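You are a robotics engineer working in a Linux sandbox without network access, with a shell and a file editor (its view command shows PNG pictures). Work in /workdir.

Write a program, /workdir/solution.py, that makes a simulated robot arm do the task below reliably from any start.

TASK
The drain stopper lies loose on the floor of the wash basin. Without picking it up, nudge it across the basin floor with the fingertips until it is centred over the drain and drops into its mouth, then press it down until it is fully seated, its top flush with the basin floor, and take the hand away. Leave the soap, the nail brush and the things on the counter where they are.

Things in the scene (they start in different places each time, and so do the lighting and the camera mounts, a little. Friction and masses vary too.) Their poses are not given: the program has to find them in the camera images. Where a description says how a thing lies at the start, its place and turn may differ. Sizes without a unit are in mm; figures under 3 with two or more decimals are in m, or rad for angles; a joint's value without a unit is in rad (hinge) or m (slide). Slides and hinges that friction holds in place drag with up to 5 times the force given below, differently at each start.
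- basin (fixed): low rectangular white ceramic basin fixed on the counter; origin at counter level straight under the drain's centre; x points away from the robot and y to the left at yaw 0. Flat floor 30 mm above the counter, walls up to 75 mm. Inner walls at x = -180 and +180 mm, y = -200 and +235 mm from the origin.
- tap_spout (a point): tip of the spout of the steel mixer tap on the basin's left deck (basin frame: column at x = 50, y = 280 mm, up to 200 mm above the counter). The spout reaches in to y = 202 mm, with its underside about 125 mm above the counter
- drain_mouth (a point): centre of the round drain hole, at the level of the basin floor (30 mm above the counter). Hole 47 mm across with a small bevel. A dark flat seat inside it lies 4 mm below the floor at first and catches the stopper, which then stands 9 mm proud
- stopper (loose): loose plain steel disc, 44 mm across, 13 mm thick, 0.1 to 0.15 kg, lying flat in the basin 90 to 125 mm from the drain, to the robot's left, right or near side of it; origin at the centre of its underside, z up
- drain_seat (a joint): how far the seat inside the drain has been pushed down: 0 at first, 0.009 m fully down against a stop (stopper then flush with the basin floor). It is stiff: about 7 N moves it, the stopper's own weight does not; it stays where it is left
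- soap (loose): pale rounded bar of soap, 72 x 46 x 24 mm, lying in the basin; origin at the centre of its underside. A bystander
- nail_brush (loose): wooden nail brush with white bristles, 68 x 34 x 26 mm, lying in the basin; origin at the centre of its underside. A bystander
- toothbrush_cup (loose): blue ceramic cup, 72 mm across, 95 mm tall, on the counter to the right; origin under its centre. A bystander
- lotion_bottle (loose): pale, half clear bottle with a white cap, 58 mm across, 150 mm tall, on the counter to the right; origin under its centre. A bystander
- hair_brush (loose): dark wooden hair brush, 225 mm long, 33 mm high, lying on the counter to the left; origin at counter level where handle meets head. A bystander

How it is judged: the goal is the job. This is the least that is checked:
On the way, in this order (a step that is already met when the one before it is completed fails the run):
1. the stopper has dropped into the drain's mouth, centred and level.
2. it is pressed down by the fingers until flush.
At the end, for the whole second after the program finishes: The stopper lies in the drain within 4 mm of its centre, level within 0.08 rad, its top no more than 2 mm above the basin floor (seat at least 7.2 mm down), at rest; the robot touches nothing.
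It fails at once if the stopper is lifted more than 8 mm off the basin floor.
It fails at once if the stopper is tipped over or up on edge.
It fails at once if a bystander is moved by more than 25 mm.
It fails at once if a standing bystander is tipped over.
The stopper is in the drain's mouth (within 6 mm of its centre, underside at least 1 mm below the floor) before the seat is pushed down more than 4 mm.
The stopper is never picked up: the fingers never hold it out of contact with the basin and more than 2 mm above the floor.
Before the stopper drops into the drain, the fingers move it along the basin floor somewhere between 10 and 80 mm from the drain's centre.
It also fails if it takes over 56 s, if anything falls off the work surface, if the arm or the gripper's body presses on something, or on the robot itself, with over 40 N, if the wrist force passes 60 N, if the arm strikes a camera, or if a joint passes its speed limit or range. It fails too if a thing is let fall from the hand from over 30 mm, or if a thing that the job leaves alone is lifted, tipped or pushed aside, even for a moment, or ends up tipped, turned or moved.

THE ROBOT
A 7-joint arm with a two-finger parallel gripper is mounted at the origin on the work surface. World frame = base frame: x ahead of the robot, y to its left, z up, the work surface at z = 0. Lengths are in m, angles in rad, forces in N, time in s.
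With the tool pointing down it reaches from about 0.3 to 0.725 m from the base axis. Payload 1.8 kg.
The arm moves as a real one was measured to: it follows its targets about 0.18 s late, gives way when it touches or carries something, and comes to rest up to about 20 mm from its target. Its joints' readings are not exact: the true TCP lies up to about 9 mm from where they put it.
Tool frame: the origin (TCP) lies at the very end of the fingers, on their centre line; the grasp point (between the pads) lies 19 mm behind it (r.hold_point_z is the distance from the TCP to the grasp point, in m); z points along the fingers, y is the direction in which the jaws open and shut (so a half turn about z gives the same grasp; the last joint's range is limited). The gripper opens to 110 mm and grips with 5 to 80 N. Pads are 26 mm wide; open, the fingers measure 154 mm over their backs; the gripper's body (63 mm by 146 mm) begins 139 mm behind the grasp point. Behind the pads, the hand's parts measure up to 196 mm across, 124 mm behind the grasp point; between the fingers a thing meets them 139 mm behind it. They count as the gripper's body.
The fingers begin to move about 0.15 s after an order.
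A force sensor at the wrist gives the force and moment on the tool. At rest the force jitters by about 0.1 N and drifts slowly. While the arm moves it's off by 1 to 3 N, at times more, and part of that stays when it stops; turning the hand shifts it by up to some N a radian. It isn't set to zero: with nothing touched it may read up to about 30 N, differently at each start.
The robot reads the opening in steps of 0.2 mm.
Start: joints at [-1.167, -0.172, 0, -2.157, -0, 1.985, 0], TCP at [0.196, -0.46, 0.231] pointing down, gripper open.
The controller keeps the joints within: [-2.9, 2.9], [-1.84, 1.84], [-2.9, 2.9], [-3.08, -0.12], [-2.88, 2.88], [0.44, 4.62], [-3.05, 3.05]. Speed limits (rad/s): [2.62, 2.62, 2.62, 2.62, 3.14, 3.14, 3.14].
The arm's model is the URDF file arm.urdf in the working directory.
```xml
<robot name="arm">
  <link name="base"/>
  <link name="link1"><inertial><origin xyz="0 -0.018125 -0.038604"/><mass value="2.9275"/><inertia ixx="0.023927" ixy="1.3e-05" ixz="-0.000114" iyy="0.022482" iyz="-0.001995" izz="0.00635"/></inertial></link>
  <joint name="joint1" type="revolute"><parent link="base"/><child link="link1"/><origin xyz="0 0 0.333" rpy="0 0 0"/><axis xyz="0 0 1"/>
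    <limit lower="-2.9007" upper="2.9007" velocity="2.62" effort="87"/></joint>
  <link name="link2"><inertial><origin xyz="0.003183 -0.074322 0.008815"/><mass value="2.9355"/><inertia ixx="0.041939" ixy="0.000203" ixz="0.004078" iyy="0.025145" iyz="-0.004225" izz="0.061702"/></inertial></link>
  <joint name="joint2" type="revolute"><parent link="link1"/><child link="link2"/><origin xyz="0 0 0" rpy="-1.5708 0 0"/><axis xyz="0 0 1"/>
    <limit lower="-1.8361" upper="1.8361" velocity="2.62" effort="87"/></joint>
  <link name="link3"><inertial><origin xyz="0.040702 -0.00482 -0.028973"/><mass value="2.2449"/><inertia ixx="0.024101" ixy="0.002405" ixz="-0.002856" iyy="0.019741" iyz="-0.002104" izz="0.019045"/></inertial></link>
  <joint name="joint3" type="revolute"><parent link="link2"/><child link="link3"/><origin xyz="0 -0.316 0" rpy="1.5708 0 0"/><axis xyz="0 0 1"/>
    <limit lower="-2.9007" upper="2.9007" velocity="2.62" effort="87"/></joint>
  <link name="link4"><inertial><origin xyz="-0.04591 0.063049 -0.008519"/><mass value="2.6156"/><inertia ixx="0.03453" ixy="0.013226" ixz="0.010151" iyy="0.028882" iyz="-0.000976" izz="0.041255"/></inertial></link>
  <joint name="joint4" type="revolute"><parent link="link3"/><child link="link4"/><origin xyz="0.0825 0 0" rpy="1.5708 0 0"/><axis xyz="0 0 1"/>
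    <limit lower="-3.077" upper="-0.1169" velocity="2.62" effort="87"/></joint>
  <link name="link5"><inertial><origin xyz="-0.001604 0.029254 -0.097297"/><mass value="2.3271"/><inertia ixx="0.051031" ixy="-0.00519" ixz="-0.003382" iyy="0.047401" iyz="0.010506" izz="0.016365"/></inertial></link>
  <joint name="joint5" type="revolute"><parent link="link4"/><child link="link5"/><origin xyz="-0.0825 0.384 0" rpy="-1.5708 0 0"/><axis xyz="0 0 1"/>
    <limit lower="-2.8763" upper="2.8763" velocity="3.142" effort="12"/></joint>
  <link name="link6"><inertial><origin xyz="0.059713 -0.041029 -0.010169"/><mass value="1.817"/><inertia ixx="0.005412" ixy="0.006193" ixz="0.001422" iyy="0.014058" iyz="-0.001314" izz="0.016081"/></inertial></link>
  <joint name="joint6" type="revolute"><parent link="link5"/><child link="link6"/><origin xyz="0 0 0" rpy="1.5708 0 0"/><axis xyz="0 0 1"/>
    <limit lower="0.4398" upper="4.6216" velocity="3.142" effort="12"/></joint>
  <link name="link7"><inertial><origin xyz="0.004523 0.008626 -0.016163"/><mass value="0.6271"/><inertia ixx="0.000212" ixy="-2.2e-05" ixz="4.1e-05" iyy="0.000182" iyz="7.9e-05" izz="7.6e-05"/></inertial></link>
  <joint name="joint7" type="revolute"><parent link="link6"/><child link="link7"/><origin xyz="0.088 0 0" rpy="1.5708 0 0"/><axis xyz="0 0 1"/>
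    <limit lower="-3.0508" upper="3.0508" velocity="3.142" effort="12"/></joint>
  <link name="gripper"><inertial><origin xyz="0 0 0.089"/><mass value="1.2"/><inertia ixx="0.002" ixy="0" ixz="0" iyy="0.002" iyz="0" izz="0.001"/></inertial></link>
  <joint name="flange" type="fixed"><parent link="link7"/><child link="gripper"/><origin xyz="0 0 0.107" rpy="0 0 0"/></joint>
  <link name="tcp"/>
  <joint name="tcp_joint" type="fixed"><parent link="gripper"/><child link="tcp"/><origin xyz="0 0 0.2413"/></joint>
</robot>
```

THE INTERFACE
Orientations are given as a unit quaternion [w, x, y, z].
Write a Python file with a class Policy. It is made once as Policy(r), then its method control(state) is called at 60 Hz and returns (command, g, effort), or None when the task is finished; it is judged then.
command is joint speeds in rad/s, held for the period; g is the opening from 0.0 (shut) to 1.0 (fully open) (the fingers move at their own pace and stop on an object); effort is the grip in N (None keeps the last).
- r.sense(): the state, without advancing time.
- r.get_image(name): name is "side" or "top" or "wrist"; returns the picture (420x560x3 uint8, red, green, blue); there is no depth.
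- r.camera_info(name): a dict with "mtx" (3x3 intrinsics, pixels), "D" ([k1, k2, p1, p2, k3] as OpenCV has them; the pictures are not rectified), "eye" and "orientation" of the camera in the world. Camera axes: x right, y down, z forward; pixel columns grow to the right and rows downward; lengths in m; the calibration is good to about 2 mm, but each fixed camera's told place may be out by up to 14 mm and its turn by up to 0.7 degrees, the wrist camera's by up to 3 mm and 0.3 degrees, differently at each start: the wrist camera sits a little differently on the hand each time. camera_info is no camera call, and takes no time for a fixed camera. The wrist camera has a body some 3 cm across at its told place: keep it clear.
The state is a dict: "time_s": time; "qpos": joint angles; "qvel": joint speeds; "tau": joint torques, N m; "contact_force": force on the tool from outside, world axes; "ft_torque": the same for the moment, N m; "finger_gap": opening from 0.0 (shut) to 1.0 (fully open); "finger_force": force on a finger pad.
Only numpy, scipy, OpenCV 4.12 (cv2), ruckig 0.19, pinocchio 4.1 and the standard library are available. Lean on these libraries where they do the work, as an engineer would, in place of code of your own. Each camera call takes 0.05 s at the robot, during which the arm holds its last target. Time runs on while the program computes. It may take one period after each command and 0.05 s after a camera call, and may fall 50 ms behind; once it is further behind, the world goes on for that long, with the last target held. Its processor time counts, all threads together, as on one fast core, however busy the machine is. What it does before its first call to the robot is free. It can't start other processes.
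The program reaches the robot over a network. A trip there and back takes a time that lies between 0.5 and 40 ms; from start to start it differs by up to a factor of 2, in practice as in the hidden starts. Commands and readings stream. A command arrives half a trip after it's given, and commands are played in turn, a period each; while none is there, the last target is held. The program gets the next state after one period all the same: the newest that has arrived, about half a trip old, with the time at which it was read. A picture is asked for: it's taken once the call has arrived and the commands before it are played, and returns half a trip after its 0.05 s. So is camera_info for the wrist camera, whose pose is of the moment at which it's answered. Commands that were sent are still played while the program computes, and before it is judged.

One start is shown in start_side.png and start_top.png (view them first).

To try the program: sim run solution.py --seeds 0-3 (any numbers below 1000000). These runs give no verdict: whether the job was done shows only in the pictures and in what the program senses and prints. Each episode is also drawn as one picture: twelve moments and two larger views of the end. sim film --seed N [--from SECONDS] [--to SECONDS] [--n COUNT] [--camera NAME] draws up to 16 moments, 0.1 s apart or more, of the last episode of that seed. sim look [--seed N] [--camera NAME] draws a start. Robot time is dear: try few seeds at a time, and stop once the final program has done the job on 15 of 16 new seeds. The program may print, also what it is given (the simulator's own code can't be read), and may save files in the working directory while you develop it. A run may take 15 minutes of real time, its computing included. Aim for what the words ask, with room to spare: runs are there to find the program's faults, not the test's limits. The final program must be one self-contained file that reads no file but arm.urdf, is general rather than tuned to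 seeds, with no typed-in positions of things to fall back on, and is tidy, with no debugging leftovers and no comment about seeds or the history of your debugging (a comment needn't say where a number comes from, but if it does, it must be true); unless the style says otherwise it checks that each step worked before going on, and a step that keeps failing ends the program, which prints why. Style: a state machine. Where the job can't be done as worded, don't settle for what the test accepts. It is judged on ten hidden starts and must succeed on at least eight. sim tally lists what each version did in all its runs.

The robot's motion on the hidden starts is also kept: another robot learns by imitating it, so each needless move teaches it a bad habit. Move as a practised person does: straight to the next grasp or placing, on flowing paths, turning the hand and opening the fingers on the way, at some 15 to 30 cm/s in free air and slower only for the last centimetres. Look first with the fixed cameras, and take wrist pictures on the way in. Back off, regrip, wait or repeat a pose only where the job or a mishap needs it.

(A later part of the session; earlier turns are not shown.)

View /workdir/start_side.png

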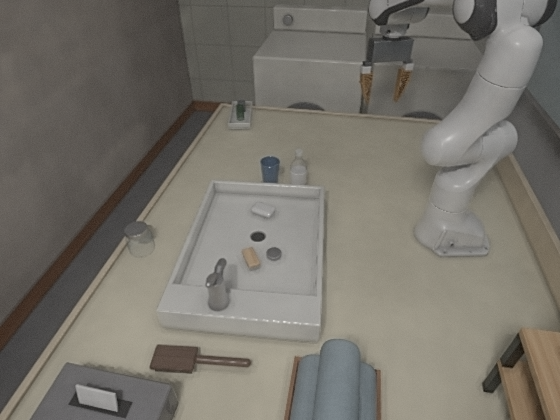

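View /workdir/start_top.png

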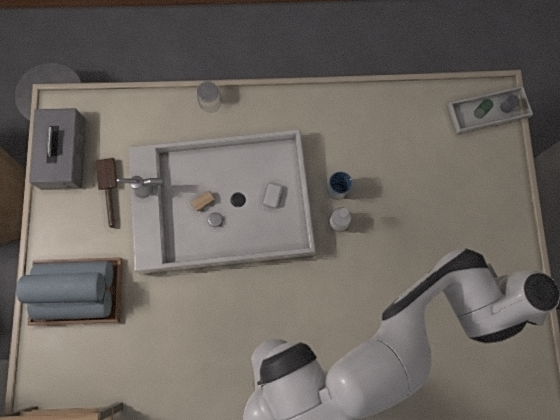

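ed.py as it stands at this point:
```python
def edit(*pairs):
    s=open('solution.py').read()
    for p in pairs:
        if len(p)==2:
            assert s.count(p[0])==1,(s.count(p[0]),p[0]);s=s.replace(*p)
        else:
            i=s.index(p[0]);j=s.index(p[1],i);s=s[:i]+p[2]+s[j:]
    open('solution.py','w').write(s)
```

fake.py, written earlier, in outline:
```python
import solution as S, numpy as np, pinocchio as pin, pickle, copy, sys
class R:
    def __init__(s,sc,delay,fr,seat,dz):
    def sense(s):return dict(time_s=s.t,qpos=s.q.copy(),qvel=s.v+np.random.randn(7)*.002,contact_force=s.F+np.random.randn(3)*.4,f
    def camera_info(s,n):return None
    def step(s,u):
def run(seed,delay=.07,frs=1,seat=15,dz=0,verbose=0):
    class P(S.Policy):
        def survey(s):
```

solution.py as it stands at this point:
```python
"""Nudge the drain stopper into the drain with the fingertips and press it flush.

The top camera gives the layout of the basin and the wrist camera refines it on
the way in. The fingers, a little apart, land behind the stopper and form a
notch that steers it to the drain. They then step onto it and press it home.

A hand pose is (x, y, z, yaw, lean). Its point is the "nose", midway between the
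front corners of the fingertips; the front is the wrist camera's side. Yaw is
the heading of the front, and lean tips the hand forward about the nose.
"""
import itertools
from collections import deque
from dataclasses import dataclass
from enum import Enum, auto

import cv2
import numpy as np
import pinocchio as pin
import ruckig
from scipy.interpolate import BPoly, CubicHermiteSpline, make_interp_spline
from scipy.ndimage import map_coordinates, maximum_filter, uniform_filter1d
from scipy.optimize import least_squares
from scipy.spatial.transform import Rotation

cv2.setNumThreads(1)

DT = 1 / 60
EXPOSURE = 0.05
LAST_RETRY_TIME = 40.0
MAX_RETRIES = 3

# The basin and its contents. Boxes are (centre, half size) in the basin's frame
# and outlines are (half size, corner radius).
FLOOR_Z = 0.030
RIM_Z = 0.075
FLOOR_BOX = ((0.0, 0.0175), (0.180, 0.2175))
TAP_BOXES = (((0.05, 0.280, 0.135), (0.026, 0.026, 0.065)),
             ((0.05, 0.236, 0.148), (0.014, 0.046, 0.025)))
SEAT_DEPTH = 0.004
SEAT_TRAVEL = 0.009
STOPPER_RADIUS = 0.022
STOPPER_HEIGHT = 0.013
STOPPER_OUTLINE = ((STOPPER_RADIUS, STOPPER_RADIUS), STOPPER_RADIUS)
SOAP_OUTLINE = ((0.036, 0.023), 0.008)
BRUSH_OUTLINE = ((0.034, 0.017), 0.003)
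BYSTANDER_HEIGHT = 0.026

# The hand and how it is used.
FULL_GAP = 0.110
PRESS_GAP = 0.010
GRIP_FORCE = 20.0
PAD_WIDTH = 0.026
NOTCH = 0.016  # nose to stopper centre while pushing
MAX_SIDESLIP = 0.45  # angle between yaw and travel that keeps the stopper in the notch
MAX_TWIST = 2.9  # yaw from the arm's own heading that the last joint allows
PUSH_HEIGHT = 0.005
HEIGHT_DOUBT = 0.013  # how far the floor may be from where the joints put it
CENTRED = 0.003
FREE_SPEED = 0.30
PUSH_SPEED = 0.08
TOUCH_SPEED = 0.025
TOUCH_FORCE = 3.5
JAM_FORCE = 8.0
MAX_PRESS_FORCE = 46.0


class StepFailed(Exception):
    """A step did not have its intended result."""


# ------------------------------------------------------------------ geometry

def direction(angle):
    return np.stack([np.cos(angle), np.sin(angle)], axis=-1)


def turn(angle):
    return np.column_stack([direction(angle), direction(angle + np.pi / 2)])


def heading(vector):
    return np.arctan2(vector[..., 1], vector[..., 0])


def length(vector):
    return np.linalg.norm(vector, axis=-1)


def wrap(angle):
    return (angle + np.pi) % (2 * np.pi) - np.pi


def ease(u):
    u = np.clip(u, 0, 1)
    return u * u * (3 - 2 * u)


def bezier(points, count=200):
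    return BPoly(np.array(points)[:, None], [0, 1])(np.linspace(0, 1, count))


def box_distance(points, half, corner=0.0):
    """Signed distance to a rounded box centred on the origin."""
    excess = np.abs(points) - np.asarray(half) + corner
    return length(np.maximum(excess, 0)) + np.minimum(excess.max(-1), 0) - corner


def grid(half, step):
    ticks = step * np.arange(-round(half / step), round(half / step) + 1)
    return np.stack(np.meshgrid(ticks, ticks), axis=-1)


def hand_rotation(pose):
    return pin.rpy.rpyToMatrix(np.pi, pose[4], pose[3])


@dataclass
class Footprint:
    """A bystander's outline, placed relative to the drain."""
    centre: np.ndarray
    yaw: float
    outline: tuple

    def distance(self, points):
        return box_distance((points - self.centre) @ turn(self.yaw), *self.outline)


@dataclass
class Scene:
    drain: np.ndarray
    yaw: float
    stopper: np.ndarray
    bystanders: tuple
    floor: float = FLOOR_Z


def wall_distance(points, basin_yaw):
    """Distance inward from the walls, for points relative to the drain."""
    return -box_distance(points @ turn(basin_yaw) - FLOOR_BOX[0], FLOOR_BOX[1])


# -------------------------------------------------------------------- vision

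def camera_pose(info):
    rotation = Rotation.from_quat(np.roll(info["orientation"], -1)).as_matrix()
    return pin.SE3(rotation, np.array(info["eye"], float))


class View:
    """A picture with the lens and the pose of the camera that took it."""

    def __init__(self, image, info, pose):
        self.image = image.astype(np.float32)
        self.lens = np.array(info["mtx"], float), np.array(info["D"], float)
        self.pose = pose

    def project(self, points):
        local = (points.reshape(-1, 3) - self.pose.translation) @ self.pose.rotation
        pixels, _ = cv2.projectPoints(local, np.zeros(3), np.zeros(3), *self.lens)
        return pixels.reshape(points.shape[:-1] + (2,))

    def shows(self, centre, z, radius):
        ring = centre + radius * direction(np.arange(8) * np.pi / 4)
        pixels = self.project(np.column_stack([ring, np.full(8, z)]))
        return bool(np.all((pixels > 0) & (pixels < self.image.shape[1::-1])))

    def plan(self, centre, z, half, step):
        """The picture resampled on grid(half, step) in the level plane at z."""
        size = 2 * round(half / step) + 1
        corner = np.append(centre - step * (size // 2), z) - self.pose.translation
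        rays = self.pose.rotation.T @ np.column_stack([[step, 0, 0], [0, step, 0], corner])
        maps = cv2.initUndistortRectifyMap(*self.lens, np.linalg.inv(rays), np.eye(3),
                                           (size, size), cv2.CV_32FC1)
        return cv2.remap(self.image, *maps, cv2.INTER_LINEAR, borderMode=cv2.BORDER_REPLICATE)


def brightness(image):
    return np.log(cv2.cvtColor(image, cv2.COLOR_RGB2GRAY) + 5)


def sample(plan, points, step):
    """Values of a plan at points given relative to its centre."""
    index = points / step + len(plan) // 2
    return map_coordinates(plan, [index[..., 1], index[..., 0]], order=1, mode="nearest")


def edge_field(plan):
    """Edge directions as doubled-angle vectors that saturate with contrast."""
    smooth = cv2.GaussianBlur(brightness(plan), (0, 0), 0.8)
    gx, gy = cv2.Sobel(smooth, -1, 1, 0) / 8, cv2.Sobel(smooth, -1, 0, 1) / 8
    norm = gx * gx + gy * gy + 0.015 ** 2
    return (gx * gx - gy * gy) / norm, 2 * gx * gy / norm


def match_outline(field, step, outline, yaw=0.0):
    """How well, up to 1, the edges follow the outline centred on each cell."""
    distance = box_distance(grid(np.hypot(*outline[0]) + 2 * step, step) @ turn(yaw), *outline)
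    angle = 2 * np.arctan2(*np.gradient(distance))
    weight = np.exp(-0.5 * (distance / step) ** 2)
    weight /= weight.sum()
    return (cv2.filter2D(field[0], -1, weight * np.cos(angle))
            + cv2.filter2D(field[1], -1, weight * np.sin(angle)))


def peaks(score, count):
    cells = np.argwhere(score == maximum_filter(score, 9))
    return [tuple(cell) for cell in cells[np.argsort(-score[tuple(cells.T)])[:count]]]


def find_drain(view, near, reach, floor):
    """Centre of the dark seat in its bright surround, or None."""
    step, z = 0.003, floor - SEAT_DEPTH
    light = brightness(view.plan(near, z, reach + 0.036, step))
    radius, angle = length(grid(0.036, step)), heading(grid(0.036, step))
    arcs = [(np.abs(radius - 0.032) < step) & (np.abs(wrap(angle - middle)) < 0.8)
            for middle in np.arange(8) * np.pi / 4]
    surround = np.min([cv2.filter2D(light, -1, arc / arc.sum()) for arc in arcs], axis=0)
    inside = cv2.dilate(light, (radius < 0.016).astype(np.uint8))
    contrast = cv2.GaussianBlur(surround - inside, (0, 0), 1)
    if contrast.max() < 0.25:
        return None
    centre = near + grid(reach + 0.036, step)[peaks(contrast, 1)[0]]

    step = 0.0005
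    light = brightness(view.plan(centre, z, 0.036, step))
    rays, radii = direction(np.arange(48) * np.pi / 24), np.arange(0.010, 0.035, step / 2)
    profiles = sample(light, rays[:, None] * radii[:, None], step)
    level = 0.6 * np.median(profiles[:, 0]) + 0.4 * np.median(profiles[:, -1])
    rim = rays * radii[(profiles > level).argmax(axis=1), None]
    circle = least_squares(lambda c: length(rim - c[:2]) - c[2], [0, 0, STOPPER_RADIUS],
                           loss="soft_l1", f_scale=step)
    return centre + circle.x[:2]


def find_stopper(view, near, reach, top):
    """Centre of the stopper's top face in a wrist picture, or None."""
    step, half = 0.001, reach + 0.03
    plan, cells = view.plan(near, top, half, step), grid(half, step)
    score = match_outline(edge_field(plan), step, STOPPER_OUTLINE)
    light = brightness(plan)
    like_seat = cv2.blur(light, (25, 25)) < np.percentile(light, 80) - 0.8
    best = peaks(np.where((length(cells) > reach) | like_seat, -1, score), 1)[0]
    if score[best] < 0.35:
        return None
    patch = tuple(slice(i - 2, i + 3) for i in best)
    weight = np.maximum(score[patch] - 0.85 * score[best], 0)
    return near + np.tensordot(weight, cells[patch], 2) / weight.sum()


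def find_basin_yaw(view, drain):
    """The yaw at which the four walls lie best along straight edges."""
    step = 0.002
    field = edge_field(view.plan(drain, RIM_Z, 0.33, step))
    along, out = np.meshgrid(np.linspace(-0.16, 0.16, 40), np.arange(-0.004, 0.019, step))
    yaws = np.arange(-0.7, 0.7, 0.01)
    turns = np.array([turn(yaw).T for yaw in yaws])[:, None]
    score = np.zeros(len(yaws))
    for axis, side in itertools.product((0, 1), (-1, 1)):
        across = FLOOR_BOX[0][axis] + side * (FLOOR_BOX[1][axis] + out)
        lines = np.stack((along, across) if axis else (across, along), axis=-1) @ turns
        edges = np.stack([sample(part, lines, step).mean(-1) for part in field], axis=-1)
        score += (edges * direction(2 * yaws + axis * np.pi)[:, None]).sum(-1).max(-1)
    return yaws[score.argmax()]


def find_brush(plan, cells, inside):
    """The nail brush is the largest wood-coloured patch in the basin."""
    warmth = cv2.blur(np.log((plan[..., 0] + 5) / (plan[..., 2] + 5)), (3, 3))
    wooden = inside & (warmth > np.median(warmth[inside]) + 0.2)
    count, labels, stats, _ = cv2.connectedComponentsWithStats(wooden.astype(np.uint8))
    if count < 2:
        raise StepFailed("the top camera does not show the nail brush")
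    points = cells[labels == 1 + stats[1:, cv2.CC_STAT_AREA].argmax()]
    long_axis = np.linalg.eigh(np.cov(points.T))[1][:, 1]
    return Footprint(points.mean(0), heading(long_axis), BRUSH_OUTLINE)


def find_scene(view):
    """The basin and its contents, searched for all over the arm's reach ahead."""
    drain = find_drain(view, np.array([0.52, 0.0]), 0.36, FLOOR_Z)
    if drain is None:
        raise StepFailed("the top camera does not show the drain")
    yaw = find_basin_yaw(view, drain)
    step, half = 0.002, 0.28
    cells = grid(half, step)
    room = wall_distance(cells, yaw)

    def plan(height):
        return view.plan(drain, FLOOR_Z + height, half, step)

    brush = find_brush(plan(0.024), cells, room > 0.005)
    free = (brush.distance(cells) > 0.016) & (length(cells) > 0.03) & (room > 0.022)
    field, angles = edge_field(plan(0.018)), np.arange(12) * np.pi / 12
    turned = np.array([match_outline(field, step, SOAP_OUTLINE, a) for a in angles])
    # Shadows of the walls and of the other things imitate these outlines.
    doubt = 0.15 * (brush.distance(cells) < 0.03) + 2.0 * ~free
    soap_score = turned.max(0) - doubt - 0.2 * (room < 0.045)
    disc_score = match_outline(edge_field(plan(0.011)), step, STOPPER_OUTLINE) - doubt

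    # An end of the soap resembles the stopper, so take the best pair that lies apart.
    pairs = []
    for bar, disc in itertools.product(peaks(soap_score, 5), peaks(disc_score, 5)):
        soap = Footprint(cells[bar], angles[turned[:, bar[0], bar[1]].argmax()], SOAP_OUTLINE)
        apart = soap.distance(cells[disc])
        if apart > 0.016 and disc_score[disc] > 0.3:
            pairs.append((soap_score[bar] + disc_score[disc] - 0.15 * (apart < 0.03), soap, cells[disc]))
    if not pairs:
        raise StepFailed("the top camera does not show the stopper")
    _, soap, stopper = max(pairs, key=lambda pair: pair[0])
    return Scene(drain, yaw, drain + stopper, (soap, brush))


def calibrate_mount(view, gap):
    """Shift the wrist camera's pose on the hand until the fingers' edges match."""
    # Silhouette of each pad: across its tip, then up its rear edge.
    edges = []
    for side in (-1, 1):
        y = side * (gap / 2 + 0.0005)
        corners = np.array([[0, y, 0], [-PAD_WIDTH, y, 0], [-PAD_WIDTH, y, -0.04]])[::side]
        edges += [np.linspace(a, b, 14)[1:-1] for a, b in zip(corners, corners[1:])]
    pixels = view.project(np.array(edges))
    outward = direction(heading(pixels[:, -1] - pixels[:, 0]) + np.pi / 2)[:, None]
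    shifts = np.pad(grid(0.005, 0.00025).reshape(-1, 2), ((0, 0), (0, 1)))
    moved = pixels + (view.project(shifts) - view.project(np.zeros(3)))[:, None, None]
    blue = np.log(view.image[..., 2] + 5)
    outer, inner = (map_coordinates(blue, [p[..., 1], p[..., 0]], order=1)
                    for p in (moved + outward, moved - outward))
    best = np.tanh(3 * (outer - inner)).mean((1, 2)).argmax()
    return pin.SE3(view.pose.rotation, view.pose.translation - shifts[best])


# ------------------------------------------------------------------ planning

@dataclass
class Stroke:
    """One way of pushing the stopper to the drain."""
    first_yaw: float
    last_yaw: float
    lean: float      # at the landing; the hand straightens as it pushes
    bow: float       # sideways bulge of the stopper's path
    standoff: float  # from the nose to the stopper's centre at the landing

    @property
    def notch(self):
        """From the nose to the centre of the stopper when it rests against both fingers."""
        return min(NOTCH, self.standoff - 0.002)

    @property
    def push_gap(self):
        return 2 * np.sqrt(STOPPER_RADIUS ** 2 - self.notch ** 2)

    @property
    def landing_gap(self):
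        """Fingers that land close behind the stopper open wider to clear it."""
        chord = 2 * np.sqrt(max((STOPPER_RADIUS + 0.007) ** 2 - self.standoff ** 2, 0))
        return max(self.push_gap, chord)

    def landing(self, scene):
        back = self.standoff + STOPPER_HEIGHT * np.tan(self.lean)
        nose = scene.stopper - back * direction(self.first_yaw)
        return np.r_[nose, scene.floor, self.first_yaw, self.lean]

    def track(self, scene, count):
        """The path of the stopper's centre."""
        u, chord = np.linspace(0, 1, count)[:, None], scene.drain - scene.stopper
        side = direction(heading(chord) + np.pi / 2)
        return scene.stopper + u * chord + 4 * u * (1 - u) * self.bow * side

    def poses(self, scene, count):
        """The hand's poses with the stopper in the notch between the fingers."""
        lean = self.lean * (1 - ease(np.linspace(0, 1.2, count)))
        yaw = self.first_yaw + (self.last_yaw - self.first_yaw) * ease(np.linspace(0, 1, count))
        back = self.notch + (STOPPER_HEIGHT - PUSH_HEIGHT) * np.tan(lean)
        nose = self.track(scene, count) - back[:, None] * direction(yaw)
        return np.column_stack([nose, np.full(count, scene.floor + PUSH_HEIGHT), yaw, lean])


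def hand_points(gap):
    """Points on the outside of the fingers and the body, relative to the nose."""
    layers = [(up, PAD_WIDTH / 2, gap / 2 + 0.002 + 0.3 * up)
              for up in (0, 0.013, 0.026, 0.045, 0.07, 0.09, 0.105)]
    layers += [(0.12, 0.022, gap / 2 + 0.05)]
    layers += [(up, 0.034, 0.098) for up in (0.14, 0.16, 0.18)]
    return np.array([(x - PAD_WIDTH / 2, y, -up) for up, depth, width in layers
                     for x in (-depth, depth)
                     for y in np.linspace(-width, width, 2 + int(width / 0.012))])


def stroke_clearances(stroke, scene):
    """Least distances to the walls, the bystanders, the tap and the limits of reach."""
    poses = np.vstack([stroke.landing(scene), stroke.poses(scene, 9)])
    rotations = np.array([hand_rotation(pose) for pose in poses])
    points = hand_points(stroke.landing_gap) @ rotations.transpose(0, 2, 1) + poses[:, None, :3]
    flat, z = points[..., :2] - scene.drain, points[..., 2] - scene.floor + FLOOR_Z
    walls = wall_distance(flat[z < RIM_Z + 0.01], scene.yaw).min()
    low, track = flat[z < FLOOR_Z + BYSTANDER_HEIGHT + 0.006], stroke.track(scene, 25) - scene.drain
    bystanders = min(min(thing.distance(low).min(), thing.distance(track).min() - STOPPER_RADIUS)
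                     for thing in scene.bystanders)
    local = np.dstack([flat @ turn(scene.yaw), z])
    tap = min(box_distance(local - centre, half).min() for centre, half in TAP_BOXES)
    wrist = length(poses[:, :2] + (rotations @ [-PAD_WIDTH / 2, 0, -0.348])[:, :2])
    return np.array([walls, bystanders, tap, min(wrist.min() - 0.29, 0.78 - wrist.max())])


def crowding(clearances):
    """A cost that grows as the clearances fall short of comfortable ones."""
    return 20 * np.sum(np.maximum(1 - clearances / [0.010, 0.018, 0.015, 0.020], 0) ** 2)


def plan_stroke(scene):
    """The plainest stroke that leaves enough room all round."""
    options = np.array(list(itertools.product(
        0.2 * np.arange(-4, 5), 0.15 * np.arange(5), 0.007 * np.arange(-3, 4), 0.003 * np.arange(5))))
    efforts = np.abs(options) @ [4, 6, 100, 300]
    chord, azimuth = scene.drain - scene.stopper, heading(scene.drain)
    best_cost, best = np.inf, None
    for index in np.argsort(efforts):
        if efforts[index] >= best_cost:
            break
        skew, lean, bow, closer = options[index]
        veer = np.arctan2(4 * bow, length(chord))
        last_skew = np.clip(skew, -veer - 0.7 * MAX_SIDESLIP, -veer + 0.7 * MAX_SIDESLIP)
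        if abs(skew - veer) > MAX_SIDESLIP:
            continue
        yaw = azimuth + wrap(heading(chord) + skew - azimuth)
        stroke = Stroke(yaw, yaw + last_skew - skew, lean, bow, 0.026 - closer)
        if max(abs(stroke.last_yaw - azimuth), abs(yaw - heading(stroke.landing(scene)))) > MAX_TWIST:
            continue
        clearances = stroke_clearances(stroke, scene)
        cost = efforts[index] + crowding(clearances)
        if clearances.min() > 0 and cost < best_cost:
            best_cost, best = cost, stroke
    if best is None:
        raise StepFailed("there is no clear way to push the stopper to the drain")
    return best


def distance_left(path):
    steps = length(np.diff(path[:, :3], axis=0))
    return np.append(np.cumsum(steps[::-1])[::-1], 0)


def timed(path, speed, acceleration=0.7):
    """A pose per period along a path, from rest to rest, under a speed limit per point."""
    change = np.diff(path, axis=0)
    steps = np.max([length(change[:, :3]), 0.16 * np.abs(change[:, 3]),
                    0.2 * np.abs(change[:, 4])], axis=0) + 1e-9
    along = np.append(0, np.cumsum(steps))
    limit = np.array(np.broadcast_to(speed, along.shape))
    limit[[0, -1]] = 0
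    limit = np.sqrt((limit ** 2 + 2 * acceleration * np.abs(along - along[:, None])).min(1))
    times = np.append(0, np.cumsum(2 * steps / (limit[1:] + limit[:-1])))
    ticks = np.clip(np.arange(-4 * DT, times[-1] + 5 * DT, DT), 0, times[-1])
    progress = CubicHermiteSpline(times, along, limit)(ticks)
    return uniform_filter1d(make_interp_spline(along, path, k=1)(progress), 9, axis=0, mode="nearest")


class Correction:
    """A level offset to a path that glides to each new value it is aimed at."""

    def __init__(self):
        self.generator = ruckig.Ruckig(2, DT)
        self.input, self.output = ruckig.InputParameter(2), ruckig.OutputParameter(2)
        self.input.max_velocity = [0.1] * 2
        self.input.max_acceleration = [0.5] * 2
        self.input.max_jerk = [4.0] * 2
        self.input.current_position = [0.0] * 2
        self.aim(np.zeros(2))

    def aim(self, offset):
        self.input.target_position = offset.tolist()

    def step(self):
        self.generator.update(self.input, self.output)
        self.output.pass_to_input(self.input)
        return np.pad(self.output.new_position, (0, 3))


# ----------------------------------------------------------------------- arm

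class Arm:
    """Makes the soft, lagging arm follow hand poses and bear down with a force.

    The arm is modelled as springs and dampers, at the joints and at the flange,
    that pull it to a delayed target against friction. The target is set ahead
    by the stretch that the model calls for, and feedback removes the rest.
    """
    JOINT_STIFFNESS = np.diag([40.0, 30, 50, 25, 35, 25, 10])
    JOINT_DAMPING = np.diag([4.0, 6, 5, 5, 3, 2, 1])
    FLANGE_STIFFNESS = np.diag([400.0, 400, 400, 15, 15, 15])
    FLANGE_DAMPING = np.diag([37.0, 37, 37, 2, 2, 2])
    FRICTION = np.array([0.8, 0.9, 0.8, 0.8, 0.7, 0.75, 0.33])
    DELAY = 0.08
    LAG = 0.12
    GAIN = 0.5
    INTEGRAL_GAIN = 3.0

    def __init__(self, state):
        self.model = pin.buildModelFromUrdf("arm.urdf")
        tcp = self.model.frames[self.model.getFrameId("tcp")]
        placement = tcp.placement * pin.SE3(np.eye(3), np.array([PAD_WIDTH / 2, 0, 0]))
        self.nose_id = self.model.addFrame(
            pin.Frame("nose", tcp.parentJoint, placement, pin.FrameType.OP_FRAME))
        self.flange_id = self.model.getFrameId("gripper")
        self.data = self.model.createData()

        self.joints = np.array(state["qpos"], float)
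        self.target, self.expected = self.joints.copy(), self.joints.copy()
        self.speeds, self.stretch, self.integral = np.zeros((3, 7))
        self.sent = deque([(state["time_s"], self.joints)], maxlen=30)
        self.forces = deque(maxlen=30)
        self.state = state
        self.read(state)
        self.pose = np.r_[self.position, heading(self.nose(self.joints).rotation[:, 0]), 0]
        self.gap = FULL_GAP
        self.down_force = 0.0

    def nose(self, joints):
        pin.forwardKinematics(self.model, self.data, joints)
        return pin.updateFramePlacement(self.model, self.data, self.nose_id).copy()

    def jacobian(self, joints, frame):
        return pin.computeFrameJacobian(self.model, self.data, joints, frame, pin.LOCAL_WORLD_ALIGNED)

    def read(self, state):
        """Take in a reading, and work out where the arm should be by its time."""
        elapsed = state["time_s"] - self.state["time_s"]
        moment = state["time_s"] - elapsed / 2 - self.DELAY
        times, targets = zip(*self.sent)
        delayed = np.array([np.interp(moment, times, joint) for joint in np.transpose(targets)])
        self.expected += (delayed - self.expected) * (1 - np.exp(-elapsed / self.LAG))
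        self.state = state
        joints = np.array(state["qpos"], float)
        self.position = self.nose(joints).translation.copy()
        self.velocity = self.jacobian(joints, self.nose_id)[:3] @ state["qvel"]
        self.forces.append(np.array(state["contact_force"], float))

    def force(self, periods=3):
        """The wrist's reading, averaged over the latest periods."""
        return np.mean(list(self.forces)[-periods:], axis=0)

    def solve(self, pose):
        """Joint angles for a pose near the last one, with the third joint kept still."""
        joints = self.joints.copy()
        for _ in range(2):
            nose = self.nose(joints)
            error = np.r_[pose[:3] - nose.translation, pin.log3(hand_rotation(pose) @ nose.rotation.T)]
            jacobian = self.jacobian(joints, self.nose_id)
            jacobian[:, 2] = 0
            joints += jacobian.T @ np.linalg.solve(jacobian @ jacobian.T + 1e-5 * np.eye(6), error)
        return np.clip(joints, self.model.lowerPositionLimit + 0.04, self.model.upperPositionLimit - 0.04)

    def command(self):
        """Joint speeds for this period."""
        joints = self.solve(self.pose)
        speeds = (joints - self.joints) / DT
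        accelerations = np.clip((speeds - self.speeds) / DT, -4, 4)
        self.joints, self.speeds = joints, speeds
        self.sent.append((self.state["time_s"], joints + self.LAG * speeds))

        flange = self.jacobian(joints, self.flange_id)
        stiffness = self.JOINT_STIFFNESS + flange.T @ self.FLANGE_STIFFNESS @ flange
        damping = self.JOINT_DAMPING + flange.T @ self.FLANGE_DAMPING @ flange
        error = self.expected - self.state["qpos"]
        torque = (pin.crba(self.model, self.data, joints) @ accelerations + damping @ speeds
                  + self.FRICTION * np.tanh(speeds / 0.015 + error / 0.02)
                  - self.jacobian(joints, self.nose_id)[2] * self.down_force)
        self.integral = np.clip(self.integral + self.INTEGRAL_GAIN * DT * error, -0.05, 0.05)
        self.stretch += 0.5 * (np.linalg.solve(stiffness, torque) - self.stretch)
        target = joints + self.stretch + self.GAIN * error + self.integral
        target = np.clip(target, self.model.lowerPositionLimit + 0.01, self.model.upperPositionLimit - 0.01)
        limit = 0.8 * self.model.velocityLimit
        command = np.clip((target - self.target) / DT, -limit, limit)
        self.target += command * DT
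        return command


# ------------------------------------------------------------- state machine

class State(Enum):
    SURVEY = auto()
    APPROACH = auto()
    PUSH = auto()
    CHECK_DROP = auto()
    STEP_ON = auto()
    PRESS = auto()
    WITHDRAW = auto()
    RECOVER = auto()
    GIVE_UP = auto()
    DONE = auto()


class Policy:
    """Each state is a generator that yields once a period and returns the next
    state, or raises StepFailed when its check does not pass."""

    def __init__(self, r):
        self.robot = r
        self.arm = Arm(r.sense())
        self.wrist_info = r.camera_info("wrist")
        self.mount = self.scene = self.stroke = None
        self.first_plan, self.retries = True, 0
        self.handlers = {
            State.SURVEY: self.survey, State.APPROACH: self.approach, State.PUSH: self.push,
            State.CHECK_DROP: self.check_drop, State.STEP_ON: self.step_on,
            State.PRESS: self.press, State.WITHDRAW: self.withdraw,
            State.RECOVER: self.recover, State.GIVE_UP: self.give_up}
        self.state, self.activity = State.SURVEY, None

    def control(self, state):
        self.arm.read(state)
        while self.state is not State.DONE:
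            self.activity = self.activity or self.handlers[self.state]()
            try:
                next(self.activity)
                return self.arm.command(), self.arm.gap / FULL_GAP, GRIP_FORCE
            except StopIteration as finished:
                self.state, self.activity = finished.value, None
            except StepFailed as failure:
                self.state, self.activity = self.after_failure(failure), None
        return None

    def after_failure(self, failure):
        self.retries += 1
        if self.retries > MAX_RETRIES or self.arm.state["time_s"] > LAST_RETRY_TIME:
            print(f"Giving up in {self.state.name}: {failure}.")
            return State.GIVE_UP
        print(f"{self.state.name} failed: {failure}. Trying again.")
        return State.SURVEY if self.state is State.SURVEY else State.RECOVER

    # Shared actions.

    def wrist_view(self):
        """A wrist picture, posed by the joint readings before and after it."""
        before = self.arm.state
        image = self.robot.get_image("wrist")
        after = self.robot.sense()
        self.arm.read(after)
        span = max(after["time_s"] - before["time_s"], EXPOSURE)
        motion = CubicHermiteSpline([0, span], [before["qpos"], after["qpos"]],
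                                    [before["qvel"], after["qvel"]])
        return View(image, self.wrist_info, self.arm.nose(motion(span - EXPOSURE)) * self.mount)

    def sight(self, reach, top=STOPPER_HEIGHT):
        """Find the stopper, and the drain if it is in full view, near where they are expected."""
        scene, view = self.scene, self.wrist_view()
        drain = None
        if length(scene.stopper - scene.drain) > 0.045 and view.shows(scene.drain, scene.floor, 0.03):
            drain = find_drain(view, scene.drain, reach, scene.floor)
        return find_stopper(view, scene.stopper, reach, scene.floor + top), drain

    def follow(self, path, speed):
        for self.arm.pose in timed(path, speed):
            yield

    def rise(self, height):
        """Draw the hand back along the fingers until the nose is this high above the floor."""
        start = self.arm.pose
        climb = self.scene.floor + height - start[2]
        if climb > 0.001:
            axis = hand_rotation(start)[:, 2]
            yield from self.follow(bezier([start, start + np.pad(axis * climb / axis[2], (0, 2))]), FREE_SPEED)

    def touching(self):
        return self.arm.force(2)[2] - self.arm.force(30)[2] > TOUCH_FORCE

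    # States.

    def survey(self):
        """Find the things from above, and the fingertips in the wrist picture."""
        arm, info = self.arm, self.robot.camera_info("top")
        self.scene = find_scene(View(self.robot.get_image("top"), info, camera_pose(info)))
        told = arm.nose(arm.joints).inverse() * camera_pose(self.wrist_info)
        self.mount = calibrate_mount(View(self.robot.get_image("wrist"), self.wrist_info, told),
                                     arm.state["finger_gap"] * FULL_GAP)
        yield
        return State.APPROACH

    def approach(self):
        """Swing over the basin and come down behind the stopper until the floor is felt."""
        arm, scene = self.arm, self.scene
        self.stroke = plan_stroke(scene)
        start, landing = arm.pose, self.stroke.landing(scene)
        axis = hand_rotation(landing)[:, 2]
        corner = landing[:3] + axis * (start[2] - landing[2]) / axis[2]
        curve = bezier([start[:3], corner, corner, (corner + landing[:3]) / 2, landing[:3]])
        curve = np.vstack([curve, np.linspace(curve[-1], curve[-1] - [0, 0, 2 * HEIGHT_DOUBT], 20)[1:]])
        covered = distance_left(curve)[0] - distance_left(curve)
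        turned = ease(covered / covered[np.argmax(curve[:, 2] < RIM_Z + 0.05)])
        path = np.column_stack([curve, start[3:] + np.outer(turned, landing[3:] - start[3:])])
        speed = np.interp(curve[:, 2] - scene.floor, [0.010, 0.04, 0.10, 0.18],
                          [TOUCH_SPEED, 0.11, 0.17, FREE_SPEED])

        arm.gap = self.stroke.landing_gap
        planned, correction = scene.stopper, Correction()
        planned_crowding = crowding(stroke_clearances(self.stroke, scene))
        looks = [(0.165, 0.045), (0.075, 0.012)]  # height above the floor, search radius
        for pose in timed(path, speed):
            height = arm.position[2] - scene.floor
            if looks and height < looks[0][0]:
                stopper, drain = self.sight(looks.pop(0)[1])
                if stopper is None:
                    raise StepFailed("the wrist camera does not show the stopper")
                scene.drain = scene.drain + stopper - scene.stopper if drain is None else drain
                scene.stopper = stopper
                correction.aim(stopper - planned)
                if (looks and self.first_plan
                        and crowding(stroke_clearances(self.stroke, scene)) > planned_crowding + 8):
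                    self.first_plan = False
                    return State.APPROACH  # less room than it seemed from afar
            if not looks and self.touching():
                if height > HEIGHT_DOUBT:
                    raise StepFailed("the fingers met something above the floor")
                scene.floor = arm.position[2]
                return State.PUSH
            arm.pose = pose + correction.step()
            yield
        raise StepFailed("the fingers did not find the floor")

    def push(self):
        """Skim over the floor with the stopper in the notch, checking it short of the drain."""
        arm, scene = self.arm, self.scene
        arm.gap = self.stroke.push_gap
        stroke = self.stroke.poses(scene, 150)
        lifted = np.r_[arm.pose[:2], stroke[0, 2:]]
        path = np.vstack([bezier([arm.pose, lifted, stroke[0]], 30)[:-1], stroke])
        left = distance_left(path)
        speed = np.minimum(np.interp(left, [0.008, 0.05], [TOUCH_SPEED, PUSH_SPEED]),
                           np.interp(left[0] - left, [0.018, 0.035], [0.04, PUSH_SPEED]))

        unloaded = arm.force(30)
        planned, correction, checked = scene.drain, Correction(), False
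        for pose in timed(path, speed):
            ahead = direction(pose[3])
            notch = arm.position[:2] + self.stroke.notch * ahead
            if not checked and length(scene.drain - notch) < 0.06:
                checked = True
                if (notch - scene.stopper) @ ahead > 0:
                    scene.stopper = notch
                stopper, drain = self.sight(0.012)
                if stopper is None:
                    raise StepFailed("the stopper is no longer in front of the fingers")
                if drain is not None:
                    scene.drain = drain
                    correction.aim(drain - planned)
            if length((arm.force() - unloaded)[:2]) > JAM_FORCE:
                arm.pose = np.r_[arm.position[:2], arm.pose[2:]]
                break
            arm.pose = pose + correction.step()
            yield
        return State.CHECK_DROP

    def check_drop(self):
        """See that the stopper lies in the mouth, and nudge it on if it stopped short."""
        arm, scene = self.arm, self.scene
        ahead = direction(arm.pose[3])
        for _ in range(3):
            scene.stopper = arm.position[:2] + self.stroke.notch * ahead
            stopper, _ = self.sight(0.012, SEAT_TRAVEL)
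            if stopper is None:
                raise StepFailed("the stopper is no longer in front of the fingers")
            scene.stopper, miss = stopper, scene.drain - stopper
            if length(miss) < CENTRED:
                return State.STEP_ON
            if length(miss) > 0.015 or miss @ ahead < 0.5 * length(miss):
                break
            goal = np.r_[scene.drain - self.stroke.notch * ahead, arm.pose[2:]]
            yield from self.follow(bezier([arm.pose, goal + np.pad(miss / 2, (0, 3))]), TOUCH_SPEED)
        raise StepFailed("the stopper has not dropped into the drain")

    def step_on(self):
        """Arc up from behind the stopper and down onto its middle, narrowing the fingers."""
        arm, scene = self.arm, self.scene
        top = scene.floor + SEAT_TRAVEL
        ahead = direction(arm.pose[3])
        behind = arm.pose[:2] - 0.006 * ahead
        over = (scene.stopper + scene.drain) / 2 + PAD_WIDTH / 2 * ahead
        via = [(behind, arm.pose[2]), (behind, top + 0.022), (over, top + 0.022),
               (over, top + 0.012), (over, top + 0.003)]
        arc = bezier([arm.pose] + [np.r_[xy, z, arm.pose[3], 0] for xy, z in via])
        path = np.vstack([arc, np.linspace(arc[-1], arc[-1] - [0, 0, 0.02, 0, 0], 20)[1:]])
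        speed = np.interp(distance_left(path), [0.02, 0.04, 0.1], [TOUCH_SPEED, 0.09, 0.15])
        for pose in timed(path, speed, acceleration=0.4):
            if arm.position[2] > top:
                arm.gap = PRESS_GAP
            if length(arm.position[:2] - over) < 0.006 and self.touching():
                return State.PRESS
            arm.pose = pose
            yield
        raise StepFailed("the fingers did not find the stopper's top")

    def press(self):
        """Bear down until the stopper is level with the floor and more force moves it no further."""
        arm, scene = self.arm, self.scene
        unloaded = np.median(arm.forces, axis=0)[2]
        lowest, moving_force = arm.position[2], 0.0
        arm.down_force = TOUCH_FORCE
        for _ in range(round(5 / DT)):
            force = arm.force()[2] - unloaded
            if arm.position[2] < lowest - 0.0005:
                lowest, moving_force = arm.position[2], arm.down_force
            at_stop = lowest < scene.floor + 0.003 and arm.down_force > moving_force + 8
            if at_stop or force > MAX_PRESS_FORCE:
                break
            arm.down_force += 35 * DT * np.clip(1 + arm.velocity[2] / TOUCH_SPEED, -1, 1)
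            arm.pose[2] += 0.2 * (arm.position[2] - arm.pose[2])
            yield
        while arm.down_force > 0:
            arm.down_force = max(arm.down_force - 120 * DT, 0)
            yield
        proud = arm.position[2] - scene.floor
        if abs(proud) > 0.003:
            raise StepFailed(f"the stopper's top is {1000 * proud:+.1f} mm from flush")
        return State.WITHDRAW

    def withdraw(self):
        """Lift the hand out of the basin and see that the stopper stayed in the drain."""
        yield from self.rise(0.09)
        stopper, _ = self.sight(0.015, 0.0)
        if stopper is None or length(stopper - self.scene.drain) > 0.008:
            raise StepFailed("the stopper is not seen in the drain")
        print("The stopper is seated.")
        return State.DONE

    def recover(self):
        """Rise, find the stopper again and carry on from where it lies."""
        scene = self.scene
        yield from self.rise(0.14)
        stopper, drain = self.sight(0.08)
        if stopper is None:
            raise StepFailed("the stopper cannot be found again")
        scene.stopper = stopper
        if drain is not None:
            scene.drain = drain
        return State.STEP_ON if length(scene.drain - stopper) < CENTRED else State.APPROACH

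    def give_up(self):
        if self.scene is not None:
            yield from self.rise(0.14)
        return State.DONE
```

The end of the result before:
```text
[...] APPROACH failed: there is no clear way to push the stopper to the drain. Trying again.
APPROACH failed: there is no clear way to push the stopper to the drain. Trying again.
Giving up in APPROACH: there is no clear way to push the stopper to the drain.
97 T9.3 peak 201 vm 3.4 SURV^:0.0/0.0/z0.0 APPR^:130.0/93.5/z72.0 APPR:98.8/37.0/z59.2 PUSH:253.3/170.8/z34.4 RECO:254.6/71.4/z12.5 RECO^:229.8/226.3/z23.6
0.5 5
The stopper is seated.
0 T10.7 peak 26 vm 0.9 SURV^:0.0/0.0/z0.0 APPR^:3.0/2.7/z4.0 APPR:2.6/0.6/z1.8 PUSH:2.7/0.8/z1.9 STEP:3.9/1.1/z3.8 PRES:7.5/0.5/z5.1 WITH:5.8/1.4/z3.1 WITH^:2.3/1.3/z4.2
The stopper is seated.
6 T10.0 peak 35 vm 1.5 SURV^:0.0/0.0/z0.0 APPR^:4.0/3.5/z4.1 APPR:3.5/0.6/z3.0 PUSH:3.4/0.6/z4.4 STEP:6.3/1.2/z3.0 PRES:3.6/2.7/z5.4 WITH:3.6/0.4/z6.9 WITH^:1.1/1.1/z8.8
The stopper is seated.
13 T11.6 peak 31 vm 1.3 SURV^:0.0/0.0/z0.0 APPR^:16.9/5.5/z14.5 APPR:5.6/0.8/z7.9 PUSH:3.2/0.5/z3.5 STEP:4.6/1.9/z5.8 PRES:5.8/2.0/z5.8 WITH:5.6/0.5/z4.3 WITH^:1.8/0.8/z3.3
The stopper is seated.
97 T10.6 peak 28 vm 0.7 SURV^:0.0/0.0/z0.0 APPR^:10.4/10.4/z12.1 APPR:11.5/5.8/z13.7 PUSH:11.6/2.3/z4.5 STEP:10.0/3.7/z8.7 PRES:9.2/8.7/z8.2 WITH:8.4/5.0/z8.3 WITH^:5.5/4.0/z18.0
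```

```bash
cd /workdir; python3 - <<'E'
from ed import edit
edit(("        self.state = state\n        joints = np.array","        self.speed_error = (delayed - self.expected) / self.LAG - state[\"qvel\"]\n        self.state = state\n        joints = np.array"),
("        self.stretch += 0.5 * (np.linalg.solve(stiffness, torque) - self.stretch)\n","        stretch = np.linalg.solve(stiffness, torque) + self.SPEED_GAIN * self.speed_error\n        self.stretch += 0.5 * (stretch - self.stretch)\n"),
("    INTEGRAL_GAIN = 3.0\n","    INTEGRAL_GAIN = 3.0\n    SPEED_GAIN = 0.0\n"))
E
cat > tune.py <<'E'
from fake import *
import io,contextlib,multiprocessing as mp
def f(a):
    S.Arm.GAIN,S.Arm.INTEGRAL_GAIN,S.Arm.SPEED_GAIN=a;b=io.StringIO()
    with contextlib.redirect_stdout(b):
        print(a);run(0);run(6,frs=1.4,seat=35);run(13,frs=.7,dz=-.008);run(97,delay=.11,dz=.008)
    return b.getvalue().replace('The stopper is seated.\n','').replace('SURV^:0.0/0.0/z0.0','')
print(*mp.Pool(4).map(f,[(.1,1.5,0),(.3,2,0),(.3,2,.05),(.3,2,.1),(.1,2,.05),(.5,3,.08),(.3,3,.06),(.2,1,.04)]),sep='')
E
OMP_NUM_THREADS=1 python3 tune.py
```

```text
(0.1, 1.5, 0)
0 T10.1 peak 15 vm 0.9  APPR^:2.9/1.2/z3.9 APPR:1.2/0.8/z1.0 PUSH:2.9/0.5/z2.4 STEP:3.8/1.3/z2.2 PRES:2.7/1.9/z3.0 WITH:2.0/0.6/z3.9 WITH^:1.5/1.4/z4.7
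6 T10.0 peak 35 vm 1.4  APPR^:4.9/0.9/z3.8 APPR:0.9/0.6/z1.1 PUSH:2.6/0.7/z2.7 STEP:5.4/1.6/z2.7 PRES:3.0/2.4/z4.5 WITH:3.0/1.3/z6.9 WITH^:1.2/1.1/z5.3
13 T11.0 peak 15 vm 1.1  APPR^:13.1/6.3/z9.9 APPR:6.1/0.7/z5.8 PUSH:2.8/1.0/z1.9 STEP:3.1/1.1/z3.1 PRES:2.7/0.8/z3.4 WITH:1.8/1.4/z3.1 WITH^:2.0/1.9/z5.0
97 T11.1 peak 8 vm 0.7  APPR^:12.5/5.8/z4.2 APPR:5.7/2.7/z3.4 PUSH:4.7/1.8/z2.8 STEP:4.5/2.1/z4.7 PRES:3.0/2.4/z3.1 WITH:2.2/1.1/z13.5 WITH^:2.6/2.5/z12.0
(0.3, 2, 0)
0 T10.2 peak 15 vm 0.9  APPR^:2.6/1.4/z3.6 APPR:1.3/0.6/z1.1 PUSH:2.6/0.6/z2.4 STEP:3.7/1.4/z2.5 PRES:2.9/1.9/z3.7 WITH:2.2/0.9/z4.4 WITH^:1.5/1.3/z5.1
6 T9.9 peak 35 vm 1.4  APPR^:4.3/1.0/z3.6 APPR:1.0/0.6/z1.6 PUSH:2.4/0.6/z3.2 STEP:5.1/1.5/z2.6 PRES:2.8/2.2/z4.1 WITH:2.5/0.9/z6.6 WITH^:0.9/0.8/z4.6
13 T11.6 peak 31 vm 1.1  APPR^:13.6/5.1/z10.2 APPR:4.6/0.7/z4.2 PUSH:2.9/0.9/z1.9 STEP:3.2/1.5/z3.5 PRES:5.5/0.6/z6.0 WITH:0.8/0.3/z2.3 WITH^:1.4/1.3/z6.2
97 T11.1 peak 15 vm 0.7  APPR^:11.0/5.3/z4.3 APPR:5.2/2.5/z4.2 PUSH:3.8/1.8/z2.6 STEP:5.3/1.0/z5.6 PRES:2.7/2.3/z3.0 WITH:2.5/1.9/z13.1 WITH^:3.0/2.5/z11.8
(0.3, 2, 0.05)
0 T10.7 peak 32 vm 0.9  APPR^:2.7/0.6/z3.2 APPR:0.8/0.7/z1.4 PUSH:2.5/0.5/z2.3 STEP:3.3/0.5/z2.2 PRES:5.3/0.3/z6.6 WITH:1.6/1.5/z1.1 WITH^:1.4/0.5/z4.5
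6 T11.2 peak 69 vm 1.4  APPR^:4.2/0.2/z3.3 APPR:0.6/0.5/z1.4 PUSH:2.3/0.7/z2.5 STEP:4.2/1.4/z2.5 PRES:4.7/2.1/z7.0 WITH:3.0/0.9/z1.8 WITH^:0.9/0.3/z2.6
13 T11.2 peak 15 vm 1.1  APPR^:12.7/4.7/z10.2 APPR:4.4/0.7/z3.0 PUSH:2.6/0.9/z2.3 STEP:3.0/1.2/z2.9 PRES:1.2/0.6/z1.8 WITH:2.3/1.5/z2.9 WITH^:2.0/1.9/z3.5
97 T11.8 peak 15 vm 0.7  APPR^:10.0/4.3/z5.0 APPR:4.0/3.4/z8.2 PUSH:4.5/1.8/z10.3 STEP:4.7/1.6/z4.8 PRES:3.2/2.2/z2.9 WITH:2.1/1.6/z11.4 WITH^:2.6/2.3/z10.0
(0.3, 2, 0.1)
0 T10.8 peak 29 vm 0.9  APPR^:2.9/0.9/z2.8 APPR:1.2/1.0/z1.3 PUSH:2.6/0.6/z2.3 STEP:3.0/0.5/z1.9 PRES:4.8/0.3/z6.4 WITH:1.6/1.5/z1.3 WITH^:1.3/0.6/z3.3
6 T11.2 peak 81 vm 1.4  APPR^:4.0/0.9/z3.3 APPR:0.9/0.8/z1.5 PUSH:2.3/0.8/z2.3 STEP:3.4/1.3/z2.4 PRES:7.3/2.8/z9.8 WITH:2.8/1.8/z3.1 WITH^:1.9/0.4/z2.9
13 T11.7 peak 29 vm 1.1  APPR^:12.1/4.5/z10.1 APPR:4.2/0.9/z3.0 PUSH:2.4/0.9/z2.3 STEP:2.5/1.0/z2.3 PRES:4.2/0.6/z6.5 WITH:0.9/0.7/z0.9 WITH^:1.3/1.3/z3.8
97 T11.1 peak 9 vm 0.7  APPR^:9.5/3.7/z5.7 APPR:3.6/1.9/z2.8 PUSH:3.6/1.9/z3.5 STEP:4.4/1.4/z4.4 PRES:3.0/2.2/z2.3 WITH:2.2/1.2/z11.0 WITH^:2.3/2.2/z8.7
(0.1, 2, 0.05)
0 T10.7 peak 33 vm 0.9  APPR^:2.9/0.6/z3.3 APPR:0.8/0.7/z1.2 PUSH:2.6/0.7/z1.9 STEP:3.4/0.5/z2.1 PRES:5.4/0.4/z6.9 WITH:2.0/1.8/z1.2 WITH^:1.7/0.5/z4.4
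6 T11.3 peak 66 vm 1.4  APPR^:4.6/0.4/z3.3 APPR:0.5/0.5/z1.3 PUSH:2.4/0.6/z2.4 STEP:4.5/1.4/z2.5 PRES:4.3/2.1/z6.3 WITH:2.4/1.0/z2.5 WITH^:0.9/0.5/z2.3
13 T11.2 peak 15 vm 1.1  APPR^:12.9/6.0/z9.9 APPR:5.9/0.8/z5.0 PUSH:2.7/0.9/z2.3 STEP:3.1/1.1/z2.8 PRES:2.3/1.0/z2.3 WITH:1.6/1.0/z3.0 WITH^:1.6/1.6/z3.5
97 T11.8 peak 9 vm 0.7  APPR^:11.2/4.3/z4.6 APPR:4.1/3.2/z9.0 PUSH:4.3/1.8/z11.1 STEP:4.6/2.0/z4.5 PRES:3.1/2.3/z2.4 WITH:2.2/0.9/z12.5 WITH^:2.4/2.3/z11.2
(0.5, 3, 0.08)
0 T10.8 peak 29 vm 0.9  APPR^:2.6/0.7/z2.8 APPR:0.8/0.5/z1.7 PUSH:2.3/0.5/z2.3 STEP:3.1/0.1/z2.3 PRES:5.3/0.3/z6.5 WITH:1.9/1.7/z0.8 WITH^:1.6/0.6/z4.1
6 T11.1 peak 79 vm 1.4  APPR^:3.8/0.2/z3.8 APPR:0.6/0.6/z1.6 PUSH:2.1/0.6/z2.6 STEP:3.6/1.3/z2.3 PRES:6.7/3.1/z9.3 WITH:3.5/1.5/z3.1 WITH^:1.5/0.2/z3.5
13 T11.6 peak 30 vm 1.1  APPR^:12.9/4.4/z10.0 APPR:4.0/0.6/z2.1 PUSH:2.6/0.9/z2.3 STEP:2.9/0.9/z2.9 PRES:4.4/0.9/z6.7 WITH:1.2/0.7/z1.9 WITH^:1.1/1.1/z4.4
97 T12.1 peak 29 vm 0.7  APPR^:8.0/1.4/z5.5 APPR:2.7/0.9/z3.2 PUSH:2.5/1.5/z3.3 STEP:5.3/1.3/z5.6 PRES:3.5/0.6/z3.8 WITH:0.9/0.9/z10.4 WITH^:1.8/1.8/z7.9
(0.3, 3, 0.06)
0 T10.7 peak 31 vm 0.9  APPR^:2.6/0.8/z3.0 APPR:0.9/0.5/z1.5 PUSH:2.4/0.5/z2.3 STEP:3.2/0.7/z2.3 PRES:5.3/0.3/z6.7 WITH:2.4/1.9/z0.8 WITH^:1.8/0.6/z4.7
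6 T11.2 peak 74 vm 1.4  APPR^:4.0/0.4/z3.6 APPR:0.6/0.5/z1.5 PUSH:2.2/0.5/z2.6 STEP:4.1/1.3/z2.4 PRES:5.6/2.7/z7.9 WITH:2.7/1.2/z1.7 WITH^:1.1/0.4/z3.3
13 T11.6 peak 30 vm 1.1  APPR^:12.8/6.0/z10.1 APPR:5.6/0.6/z3.8 PUSH:2.7/0.7/z2.7 STEP:3.3/1.3/z3.0 PRES:5.3/0.8/z6.5 WITH:1.0/0.4/z2.3 WITH^:0.9/0.9/z4.9
97 T11.7 peak 15 vm 0.7  APPR^:9.3/2.7/z4.7 APPR:2.4/2.2/z7.8 PUSH:3.5/1.3/z9.8 STEP:5.4/1.1/z5.3 PRES:3.0/1.8/z2.9 WITH:1.6/1.3/z12.2 WITH^:2.5/2.2/z9.7
(0.2, 1, 0.04)
0 T10.8 peak 33 vm 0.9  APPR^:2.7/0.6/z3.4 APPR:1.0/1.0/z1.5 PUSH:2.9/0.4/z2.3 STEP:3.1/0.8/z1.8 PRES:5.0/0.4/z6.8 WITH:1.4/1.3/z2.1 WITH^:1.2/0.4/z3.9
6 T11.3 peak 65 vm 1.4  APPR^:4.7/0.3/z3.3 APPR:0.8/0.8/z1.5 PUSH:2.7/0.9/z2.3 STEP:4.3/1.3/z2.8 PRES:3.9/1.7/z5.9 WITH:2.8/1.0/z3.5 WITH^:1.0/0.5/z3.1
13 T11.0 peak 15 vm 1.1  APPR^:12.1/3.4/z9.9 APPR:3.1/1.2/z2.6 PUSH:2.3/1.3/z1.5 STEP:2.5/1.2/z2.8 PRES:2.5/1.1/z2.1 WITH:1.4/1.1/z2.3 WITH^:1.8/1.8/z3.7
97 T11.2 peak 9 vm 0.7  APPR^:11.4/7.2/z5.5 APPR:7.0/4.2/z2.4 PUSH:6.1/2.0/z3.3 STEP:3.8/2.6/z4.6 PRES:3.8/2.9/z3.1 WITH:2.8/1.7/z11.9 WITH^:2.2/2.1/z10.7
```

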